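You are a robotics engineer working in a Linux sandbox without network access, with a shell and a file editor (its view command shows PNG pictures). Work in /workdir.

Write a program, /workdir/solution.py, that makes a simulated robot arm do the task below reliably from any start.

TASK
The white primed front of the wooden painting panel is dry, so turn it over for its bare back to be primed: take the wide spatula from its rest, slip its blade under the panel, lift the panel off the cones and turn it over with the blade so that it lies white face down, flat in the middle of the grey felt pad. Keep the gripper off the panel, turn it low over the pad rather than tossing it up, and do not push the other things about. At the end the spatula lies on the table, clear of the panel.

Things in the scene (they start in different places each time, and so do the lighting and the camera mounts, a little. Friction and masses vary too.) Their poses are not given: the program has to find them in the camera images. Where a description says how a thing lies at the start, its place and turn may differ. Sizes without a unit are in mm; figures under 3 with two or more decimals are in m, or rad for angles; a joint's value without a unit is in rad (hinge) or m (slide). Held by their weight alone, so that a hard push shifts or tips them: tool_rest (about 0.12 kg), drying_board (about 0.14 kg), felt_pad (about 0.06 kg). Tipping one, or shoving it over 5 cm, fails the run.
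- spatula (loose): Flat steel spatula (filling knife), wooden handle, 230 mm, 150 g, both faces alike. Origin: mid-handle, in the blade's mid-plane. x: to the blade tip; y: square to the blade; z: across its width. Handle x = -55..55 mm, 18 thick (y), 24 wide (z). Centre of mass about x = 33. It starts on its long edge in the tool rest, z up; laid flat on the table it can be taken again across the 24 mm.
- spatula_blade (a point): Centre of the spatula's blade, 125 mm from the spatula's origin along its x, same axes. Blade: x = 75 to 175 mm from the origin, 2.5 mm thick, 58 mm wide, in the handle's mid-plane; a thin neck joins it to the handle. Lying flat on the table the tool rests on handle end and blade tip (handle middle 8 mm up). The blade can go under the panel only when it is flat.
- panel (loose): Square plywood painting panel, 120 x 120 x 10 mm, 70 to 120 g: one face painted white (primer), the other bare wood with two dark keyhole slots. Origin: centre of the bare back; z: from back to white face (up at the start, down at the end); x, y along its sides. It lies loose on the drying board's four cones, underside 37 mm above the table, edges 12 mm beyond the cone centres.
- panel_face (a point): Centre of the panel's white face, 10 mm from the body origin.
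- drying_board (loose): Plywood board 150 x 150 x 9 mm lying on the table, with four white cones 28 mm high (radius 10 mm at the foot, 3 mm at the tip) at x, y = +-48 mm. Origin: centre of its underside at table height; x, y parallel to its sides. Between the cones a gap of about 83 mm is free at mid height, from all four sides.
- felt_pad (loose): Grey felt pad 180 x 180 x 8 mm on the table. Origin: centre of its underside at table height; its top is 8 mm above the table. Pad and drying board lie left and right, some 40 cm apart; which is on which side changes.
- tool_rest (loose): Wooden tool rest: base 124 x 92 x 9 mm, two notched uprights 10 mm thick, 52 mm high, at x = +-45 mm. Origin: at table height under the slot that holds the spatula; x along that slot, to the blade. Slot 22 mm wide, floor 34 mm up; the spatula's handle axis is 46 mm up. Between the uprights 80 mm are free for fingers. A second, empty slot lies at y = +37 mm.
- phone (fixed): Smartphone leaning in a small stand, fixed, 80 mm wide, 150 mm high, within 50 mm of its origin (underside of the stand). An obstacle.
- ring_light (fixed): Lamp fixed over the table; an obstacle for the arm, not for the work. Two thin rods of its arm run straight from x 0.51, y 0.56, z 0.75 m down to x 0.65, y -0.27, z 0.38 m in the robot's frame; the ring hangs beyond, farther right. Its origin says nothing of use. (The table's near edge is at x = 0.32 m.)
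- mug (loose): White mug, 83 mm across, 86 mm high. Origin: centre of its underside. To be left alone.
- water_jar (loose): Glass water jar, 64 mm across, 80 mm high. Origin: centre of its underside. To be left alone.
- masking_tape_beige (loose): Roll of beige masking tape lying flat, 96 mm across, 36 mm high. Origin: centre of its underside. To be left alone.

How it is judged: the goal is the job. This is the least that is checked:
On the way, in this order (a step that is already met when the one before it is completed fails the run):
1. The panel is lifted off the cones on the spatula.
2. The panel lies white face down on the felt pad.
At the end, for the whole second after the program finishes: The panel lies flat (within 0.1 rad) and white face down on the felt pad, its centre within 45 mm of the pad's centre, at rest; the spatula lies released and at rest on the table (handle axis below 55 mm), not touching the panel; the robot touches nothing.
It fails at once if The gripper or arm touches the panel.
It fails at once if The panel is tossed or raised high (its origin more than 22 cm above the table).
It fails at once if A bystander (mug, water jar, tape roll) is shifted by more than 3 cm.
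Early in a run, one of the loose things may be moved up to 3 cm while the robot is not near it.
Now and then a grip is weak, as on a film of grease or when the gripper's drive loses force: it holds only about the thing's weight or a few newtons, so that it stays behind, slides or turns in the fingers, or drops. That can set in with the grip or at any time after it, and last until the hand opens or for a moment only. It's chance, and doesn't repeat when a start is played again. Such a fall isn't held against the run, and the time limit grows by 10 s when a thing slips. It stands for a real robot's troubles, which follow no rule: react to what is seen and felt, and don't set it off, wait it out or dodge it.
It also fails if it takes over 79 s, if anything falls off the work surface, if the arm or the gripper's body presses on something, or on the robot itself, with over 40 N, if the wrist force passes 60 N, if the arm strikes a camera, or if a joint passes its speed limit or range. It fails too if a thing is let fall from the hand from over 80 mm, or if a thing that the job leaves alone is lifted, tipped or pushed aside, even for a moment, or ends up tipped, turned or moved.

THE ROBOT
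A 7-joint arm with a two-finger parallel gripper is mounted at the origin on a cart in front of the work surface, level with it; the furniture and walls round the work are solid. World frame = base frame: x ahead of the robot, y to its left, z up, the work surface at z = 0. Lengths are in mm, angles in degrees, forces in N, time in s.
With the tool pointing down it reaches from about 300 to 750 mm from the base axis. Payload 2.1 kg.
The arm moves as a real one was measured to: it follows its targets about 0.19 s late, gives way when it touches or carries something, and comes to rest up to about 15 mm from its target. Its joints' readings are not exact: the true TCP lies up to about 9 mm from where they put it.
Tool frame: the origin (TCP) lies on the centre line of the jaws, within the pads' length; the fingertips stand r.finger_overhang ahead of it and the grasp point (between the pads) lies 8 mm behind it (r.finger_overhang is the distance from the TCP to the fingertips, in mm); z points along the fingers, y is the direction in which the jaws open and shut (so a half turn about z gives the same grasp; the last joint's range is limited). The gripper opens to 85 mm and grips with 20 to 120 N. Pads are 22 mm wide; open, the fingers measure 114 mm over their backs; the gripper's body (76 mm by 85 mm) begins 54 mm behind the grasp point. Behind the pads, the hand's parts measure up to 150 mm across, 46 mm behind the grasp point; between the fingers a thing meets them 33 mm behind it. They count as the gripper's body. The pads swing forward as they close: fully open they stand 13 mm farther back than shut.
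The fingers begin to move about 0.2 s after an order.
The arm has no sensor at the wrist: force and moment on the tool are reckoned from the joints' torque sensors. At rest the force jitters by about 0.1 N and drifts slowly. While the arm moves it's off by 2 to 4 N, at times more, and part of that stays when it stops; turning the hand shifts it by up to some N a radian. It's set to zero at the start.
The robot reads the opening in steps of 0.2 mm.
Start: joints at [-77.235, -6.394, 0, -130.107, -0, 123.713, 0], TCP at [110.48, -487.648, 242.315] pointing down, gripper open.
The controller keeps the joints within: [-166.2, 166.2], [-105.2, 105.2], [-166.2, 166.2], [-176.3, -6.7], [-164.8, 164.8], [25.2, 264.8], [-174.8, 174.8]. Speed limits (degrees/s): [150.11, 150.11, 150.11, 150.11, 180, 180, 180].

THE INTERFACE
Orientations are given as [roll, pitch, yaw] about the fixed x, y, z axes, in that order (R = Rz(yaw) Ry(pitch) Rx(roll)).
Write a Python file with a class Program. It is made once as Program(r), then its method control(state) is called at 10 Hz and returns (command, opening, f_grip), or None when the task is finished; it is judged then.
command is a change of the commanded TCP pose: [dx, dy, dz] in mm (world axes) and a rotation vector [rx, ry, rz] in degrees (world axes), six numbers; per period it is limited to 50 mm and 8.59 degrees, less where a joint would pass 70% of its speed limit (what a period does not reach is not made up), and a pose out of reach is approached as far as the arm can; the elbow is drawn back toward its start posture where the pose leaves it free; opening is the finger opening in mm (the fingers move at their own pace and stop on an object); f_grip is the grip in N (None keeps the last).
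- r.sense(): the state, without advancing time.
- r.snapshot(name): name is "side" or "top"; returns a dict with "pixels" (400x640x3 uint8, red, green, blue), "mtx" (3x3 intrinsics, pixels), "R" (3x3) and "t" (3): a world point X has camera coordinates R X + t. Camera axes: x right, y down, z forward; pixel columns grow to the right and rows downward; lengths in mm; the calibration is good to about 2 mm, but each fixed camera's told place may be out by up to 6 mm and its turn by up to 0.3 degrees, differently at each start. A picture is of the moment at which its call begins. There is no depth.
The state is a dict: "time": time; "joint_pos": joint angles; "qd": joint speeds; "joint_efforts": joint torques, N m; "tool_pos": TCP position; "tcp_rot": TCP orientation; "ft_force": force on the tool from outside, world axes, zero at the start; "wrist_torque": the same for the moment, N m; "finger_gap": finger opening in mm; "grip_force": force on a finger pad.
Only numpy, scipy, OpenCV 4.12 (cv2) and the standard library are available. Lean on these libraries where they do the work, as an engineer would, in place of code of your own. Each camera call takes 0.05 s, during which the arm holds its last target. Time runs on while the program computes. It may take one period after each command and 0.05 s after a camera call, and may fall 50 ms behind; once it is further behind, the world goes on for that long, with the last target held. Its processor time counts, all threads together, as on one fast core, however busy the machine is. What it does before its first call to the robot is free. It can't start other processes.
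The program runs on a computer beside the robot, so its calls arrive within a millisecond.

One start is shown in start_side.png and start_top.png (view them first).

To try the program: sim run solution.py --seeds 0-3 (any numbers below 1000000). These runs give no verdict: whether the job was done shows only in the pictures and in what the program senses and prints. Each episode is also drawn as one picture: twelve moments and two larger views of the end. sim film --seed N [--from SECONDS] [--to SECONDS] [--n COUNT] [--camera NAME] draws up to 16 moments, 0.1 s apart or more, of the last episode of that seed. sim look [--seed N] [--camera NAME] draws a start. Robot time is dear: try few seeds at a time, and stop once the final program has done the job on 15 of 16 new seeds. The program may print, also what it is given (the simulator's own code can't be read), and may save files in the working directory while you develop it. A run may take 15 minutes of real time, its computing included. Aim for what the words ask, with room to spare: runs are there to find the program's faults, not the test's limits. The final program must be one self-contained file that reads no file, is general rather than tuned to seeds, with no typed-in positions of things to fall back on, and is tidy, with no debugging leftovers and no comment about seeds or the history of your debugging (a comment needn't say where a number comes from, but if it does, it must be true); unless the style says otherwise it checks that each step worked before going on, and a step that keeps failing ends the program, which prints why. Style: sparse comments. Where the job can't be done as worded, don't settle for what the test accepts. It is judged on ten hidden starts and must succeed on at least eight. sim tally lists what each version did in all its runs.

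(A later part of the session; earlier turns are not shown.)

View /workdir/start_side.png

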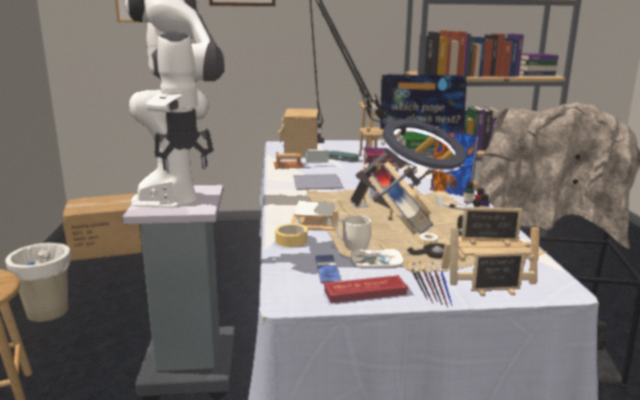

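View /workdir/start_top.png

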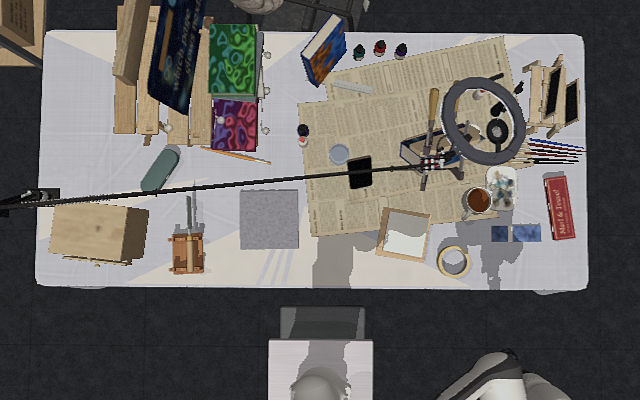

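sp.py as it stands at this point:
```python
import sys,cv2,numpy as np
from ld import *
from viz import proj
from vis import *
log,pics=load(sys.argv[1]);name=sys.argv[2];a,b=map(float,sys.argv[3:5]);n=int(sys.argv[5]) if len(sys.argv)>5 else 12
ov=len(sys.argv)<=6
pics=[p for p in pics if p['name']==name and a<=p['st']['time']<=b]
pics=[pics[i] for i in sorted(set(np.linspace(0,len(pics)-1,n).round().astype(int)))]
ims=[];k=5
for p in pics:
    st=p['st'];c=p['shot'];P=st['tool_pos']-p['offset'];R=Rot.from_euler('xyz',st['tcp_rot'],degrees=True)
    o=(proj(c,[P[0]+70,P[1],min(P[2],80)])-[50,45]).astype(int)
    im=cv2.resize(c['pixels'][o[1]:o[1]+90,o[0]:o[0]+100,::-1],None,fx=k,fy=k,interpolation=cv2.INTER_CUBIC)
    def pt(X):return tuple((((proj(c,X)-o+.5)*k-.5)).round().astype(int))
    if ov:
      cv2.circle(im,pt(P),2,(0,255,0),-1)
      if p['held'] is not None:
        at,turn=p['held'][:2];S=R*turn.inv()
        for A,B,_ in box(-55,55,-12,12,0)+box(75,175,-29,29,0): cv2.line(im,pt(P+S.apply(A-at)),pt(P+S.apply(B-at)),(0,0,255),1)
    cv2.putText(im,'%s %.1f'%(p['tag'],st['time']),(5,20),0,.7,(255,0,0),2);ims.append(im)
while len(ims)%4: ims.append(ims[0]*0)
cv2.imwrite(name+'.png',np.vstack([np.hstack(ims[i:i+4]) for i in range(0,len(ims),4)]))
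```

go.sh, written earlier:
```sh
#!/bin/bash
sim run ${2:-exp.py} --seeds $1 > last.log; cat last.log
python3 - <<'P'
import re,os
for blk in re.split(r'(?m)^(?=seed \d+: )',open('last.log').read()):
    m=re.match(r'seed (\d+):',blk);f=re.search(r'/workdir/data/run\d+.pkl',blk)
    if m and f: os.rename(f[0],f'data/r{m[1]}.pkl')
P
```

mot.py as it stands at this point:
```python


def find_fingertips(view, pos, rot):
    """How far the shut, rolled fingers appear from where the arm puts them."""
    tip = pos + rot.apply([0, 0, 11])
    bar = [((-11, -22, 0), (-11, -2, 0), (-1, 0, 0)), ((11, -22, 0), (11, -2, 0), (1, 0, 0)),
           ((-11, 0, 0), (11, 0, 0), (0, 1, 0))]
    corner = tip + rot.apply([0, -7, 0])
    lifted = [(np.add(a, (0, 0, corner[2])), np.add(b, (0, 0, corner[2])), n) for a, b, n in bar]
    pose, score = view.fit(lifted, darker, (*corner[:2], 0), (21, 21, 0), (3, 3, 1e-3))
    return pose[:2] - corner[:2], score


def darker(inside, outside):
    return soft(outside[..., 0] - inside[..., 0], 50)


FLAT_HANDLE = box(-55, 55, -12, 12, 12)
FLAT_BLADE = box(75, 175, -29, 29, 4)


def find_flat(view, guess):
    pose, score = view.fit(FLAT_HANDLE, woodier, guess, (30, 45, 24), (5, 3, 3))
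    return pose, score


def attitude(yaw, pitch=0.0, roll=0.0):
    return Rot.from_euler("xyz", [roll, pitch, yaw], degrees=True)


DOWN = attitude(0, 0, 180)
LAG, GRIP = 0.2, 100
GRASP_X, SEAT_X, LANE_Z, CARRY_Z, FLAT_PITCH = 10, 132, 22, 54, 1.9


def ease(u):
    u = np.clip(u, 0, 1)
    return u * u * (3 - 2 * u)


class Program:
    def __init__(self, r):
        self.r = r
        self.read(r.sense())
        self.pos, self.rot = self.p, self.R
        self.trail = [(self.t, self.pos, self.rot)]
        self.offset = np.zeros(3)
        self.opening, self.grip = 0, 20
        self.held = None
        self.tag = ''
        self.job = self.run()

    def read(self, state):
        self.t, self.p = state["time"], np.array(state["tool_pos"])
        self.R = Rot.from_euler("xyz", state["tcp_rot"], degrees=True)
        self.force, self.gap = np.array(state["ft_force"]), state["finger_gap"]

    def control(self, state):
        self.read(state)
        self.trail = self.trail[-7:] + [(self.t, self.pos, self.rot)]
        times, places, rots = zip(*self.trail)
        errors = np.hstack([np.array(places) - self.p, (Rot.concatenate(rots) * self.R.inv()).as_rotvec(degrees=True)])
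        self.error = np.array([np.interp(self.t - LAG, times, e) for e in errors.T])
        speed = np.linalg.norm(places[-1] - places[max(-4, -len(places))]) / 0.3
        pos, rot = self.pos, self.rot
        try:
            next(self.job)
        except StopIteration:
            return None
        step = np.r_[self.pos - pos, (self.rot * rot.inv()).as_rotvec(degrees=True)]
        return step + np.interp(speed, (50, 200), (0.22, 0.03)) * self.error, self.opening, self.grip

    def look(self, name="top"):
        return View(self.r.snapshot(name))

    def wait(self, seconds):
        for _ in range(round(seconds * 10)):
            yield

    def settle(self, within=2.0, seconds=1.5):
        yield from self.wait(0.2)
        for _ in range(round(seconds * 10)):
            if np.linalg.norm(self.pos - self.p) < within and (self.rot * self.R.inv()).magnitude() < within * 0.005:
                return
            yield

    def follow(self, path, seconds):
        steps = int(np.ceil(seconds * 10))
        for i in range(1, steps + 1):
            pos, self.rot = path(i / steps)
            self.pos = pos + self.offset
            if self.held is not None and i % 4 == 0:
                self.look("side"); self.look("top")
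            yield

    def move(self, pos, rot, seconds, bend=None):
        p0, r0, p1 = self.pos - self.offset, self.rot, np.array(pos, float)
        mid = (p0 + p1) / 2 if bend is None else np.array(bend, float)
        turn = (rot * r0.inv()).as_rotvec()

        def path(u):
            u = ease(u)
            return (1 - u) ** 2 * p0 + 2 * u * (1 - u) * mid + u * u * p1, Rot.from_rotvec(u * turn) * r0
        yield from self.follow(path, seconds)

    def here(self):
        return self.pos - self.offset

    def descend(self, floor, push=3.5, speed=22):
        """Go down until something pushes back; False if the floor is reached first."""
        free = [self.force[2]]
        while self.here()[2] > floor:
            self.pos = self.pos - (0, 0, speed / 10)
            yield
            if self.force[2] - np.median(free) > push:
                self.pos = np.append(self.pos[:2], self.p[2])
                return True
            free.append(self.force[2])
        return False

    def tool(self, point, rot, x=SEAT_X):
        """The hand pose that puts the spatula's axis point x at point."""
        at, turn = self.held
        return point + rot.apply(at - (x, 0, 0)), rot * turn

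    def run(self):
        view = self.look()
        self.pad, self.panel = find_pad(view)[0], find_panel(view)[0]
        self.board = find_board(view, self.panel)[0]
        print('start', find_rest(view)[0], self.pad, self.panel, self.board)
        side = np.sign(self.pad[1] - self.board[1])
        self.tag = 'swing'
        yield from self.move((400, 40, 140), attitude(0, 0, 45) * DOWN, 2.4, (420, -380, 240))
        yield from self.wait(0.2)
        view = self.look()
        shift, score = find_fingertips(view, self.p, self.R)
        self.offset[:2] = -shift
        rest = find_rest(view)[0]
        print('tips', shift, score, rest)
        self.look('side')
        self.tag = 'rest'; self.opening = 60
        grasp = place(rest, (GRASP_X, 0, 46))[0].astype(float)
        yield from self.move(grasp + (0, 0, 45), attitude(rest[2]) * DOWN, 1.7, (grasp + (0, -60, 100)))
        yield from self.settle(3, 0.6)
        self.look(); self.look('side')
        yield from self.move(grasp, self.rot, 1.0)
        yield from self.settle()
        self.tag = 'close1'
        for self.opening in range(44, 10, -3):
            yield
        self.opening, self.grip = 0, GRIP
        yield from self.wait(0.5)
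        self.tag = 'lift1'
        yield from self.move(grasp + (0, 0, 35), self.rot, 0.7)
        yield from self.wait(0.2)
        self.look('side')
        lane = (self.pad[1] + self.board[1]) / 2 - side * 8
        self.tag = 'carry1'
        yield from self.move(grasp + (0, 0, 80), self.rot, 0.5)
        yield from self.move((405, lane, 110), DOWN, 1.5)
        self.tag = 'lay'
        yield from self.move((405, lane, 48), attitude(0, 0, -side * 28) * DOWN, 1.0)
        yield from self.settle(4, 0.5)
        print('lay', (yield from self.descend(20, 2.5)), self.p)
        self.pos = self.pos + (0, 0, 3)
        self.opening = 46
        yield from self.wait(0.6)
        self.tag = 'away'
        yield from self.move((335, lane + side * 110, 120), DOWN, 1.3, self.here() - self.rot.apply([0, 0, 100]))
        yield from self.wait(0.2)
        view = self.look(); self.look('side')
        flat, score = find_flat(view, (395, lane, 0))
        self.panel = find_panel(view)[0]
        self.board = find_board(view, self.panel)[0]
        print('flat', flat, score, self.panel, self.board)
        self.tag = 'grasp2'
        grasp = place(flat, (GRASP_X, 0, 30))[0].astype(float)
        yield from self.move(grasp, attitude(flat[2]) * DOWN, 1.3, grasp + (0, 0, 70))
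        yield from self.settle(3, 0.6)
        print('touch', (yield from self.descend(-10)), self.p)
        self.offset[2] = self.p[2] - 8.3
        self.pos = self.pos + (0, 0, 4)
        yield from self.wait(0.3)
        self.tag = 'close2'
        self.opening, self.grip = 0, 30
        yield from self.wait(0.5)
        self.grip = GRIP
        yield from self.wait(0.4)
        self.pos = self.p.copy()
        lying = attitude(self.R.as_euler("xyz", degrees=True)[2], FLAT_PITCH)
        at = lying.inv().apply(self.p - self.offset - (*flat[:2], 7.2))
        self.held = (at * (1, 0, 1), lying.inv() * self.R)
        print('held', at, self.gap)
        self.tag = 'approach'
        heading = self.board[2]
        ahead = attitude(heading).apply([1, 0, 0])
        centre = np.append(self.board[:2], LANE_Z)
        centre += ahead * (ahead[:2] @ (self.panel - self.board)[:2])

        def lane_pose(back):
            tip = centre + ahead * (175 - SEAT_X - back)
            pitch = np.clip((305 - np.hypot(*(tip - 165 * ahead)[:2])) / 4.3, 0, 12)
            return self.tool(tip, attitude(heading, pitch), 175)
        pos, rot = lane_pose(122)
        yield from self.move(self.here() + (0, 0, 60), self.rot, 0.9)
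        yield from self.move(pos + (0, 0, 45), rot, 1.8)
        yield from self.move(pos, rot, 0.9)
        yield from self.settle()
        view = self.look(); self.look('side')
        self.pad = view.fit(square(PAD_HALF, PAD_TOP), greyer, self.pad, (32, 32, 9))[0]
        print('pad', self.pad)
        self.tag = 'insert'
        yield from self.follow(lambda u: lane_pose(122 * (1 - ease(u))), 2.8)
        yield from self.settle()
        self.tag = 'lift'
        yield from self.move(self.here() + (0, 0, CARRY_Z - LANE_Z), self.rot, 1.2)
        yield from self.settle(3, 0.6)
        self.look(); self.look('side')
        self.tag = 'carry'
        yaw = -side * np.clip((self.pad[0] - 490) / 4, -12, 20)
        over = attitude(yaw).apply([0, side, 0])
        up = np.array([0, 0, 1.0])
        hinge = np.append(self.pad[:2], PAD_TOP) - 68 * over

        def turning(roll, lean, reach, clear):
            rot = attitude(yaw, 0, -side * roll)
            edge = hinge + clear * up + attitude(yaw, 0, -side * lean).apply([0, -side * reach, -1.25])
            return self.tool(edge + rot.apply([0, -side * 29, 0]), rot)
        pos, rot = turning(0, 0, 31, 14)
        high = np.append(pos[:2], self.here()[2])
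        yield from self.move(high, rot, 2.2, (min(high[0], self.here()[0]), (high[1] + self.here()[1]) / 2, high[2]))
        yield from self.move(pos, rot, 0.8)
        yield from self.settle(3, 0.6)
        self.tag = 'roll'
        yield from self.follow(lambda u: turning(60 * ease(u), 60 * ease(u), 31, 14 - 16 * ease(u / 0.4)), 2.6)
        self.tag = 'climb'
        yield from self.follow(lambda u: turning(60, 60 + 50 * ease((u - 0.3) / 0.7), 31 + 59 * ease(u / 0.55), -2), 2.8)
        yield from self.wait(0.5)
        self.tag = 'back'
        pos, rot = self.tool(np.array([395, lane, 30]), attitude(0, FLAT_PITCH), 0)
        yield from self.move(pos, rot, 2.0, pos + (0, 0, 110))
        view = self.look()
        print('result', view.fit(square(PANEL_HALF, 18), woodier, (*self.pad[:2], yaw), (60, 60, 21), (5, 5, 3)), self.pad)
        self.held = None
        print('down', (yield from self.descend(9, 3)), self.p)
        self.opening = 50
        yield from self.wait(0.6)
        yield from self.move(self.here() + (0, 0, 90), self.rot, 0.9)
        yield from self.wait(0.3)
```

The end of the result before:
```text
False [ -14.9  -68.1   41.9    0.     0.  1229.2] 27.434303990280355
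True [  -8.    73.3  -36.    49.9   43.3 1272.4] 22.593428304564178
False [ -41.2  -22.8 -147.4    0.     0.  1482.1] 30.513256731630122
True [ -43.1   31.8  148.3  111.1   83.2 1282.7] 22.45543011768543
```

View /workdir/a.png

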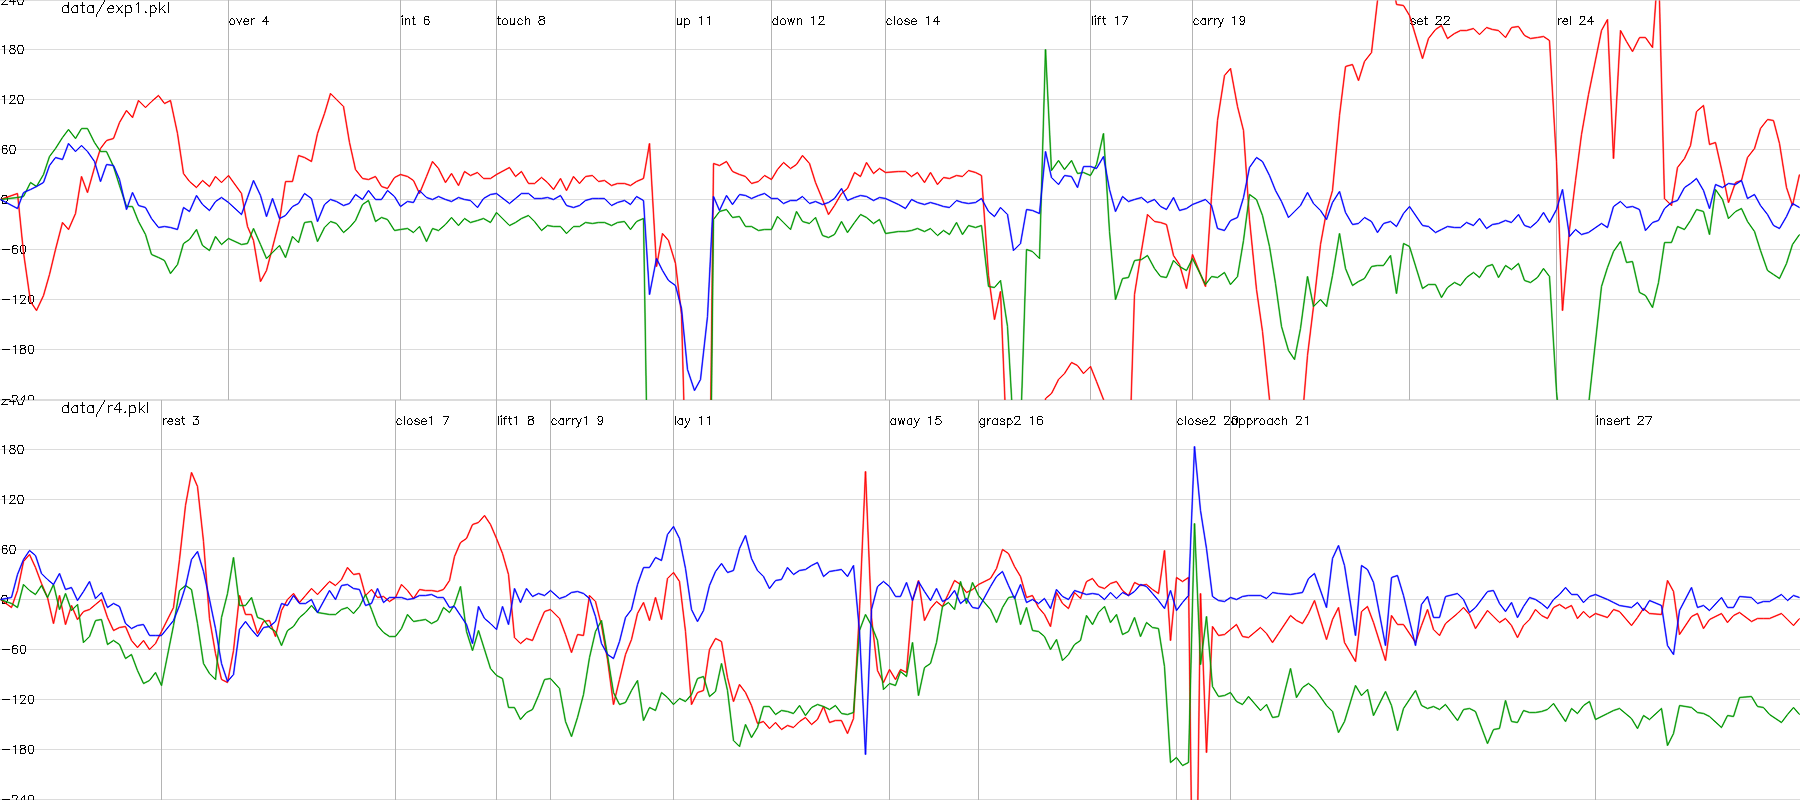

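```bash
cd /workdir; python3 - <<'E'
s=open('mot.py').read()
def rep(a,b):
    global s
    assert s.count(a)==1,a
    s=s.replace(a,b)
rep("""        self.held = None
        self.tag = ''""","""        self.held = None
        self.error, self.kick = np.zeros(6), np.zeros(6)
        self.wrenches = []
        self.tag = ''""")
rep("""        self.read(state)
""","""        self.read(state)
        self.wrenches.append(self.R.inv().apply([state["ft_force"], 1000 * np.array(state["wrist_torque"])]).ravel())
""")
rep("""        self.error = np.array([np.interp(self.t - LAG, times, e) for e in errors.T])
""","""        last, self.error = self.error, np.array([np.interp(self.t - LAG, times, e) for e in errors.T])
""")
rep("""        return step + np.interp(speed, (50, 200), (0.22, 0.03)) * self.error, self.opening, self.grip
""","""        slack = np.repeat([1.0, 0.15], 3) * (speed < 2)
        drift = self.error - np.clip(self.error, -slack, slack)
        step += np.interp(speed, (60, 250), (0.25, 0.06)) * drift + 0.4 * (self.error - last) + self.kick
        self.kick = np.zeros(6)
        return step, self.opening, self.grip
""")
a=s.index("    def descend");b=s.index("    def tool")
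s=s[:a]+'''    def scale(self, x):
        """Weights that turn a change of the wrench into the upward force x mm ahead of the fingers, and its noise."""
        steps = kept = np.diff(self.wrenches, axis=0)
        for _ in range(4):
            weight = np.linalg.inv(np.cov(kept.T) + np.diag([0.1, 0.1, 0.1, 30, 30, 30]))
            size = np.einsum("ij,jk,ik->i", steps, weight, steps)
            kept = steps[size < np.percentile(size, 80)]
        up = self.R.inv().apply([0, 0, 1])
        unit = np.r_[up, np.cross([x, 0, 165], up)]
        return weight @ unit / (unit @ weight @ unit), (unit @ weight @ unit) ** -0.5

    def descend(self, floor, x=0, least=3.0, speed=20):
        """Go down until something pushes back x mm ahead of the fingers; False if the floor is reached first."""
        weights, noise = self.scale(x)
        free = [weights @ self.wrenches[-1]]
        while self.p[2] - self.offset[2] > floor:
            self.pos = self.pos - (0, 0, speed / 10)
            yield
            push = weights @ self.wrenches[-1]
            if push - np.median(free[-10:]) > max(least, 5 * noise):
                print('contact', self.t, x, noise, np.array(free[-8:] + [push]) - np.median(free[-10:]))
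                self.kick[2] = 3
                self.pos = np.append(self.pos[:2], self.p[2])
                self.trail = [(self.t, self.pos, self.rot)]
                return True
            free.append(push)
        return False

'''+s[b:]
rep("grasp + (0, 0, 45), attitude(rest[2]) * DOWN, 1.7,","grasp + (0, 0, 45), attitude(rest[2]) * DOWN, 2.0,")
rep("self.descend(20, 2.5)","self.descend(15, 65, 1.2)")
rep("""        self.pos = self.pos + (0, 0, 4)
        yield from self.wait(0.3)""","""        self.pos = self.pos + (0, 0, 4)
        self.kick[2] = 5
        yield from self.wait(0.4)""")
a=s.index("        def lane_pose");b=s.index("        self.tag = 'lift'\n")
s=s[:a]+'''        def steep(xy):
            return np.clip((305 - np.hypot(*xy[:2])) / 4.3, 0, 12)

        def lane_pose(back, z=LANE_Z, pitch=0.0):
            tip = np.append(centre[:2], z) + ahead * (175 - SEAT_X - back)
            return self.tool(tip, attitude(heading, max(pitch, steep(tip - 165 * ahead))), 175)
        front = 175 - SEAT_X + 84 + ahead[:2] @ (centre - self.board)[:2]
        yield from self.move(self.here() + (0, 0, 22), self.rot, 0.7)
        p0, p1 = self.here(), lane_pose(front)[0]

        def swing(u):
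            yaw = flat[2] + (heading - flat[2]) * ease(u) + side * 34 * (ease(u / 0.5) - ease((u - 0.5) / 0.5))
            xy = p0 + (p1 - p0) * ease(u / 0.8)
            tip = np.append(xy[:2] + attitude(yaw).apply([175 - self.held[0][0], 0, 0])[:2], 23 - 5 * u)
            return self.tool(tip, attitude(yaw, max(FLAT_PITCH + u, steep(xy))), 175)
        yield from self.follow(swing, 2.8)
        yield from self.move(*lane_pose(front, 16, 3), 0.3)
        view = self.look(); self.look('side')
        self.pad = view.fit(square(PAD_HALF, PAD_TOP), greyer, self.pad, (32, 32, 9))[0]
        print('pad', self.pad)
        self.tag = 'tip'
        yield from self.wait(0.2)
        felt = yield from self.descend(-5, 165, 0.6, 16)
        at, turn = self.held
        tip = self.p - self.offset + (self.R * turn.inv()).apply((175, 0, 0) - at)
        droop = np.degrees((tip[2] - 0.5) / 165)
        print('tip', felt, tip, droop)
        self.held = at, attitude(0, -droop) * turn
        self.tag = 'insert'
        yield from self.move(*lane_pose(front), 0.9)
        yield from self.settle(2.5, 0.6)
        yield from self.follow(lambda u: lane_pose(front * (1 - ease(u))), 2.8)
        yield from self.settle(3, 0.4)
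'''+s[b:]
rep("self.descend(9, 3)","self.descend(2, 60, 1.5)")
open('mot.py','w').write(s)
E
cat vis.py mot.py dev.py > exp.py; ./go.sh 4;  python3 mom.py data/r4.pkl; python3 sp.py 4 side 25 50 16; python3 sp.py 4 top 21 50 16
```

View /workdir/side.png

View /workdir/top.png

View /workdir/a.png

```text
seed 4: ran (54.52 s, 0.07 s of it while the program computed)
  peaks (forces smoothed over 0.04 s; joint_speed as a share of its limit): {'wrist_N': 41.65, 'joint_speed': 0.69}
  printed:
    start [393.1 442.8 -10.5] [ 465.  -167.     1.5] [501.5 235.5   5.2] [497.5 237.2   3.9]
    tips [-6.4  7.5] 0.52954453 [393.  442.8 -10.9]
    contact 15.6667 65 0.27508617147022196 [ 0.   0.2  0.   0.  -0.1 -0.1 -0.1  0.   3.9]
    lay True [408.   36.1  22.9]
    flat [397.5  33.8  -3.8] 0.89483434 [501.5 235.5   5.2] [497.5 237.2   3.9]
    contact 20.7667 0 0.6110224591372829 [ 0.1 -0.5  0.2 -0.2 -0.2  0.4  0.1 -0.2  5.8]
    touch True [413.3  25.7   7.8]
    held [13.5  0.6  5.2] 21.528
    pad [ 482.5 -175.5    1.5]
    contact 28.6667 165 0.20418302759439466 [ 0.1 -0.  -0.1 -0.1 -0.  -0.   0.1  0.8  1.7]
    tip True [414.  230.6  -7.7] -2.831311834664604
    result (array([ 485.6, -151.1,   -0.8]), np.float32(0.89442366)) [ 482.5 -175.5    1.5]
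    contact 51.4167 60 0.4111308080078264 [-1.3 -0.3 -0.   0.   0.1  0.1  0.9  1.9  2.8]
    down True [414.9  35.4  11.5]
    /workdir/data/run1799223187912641254.pkl
seed 4 drawn, picture: /workdir/pics/film_26_4.png
1 run
[[   1.2  144.3  -27.2]
 [-154.8    2.8  -34.6]
 [  23.6   29.4   -5.4]]
```

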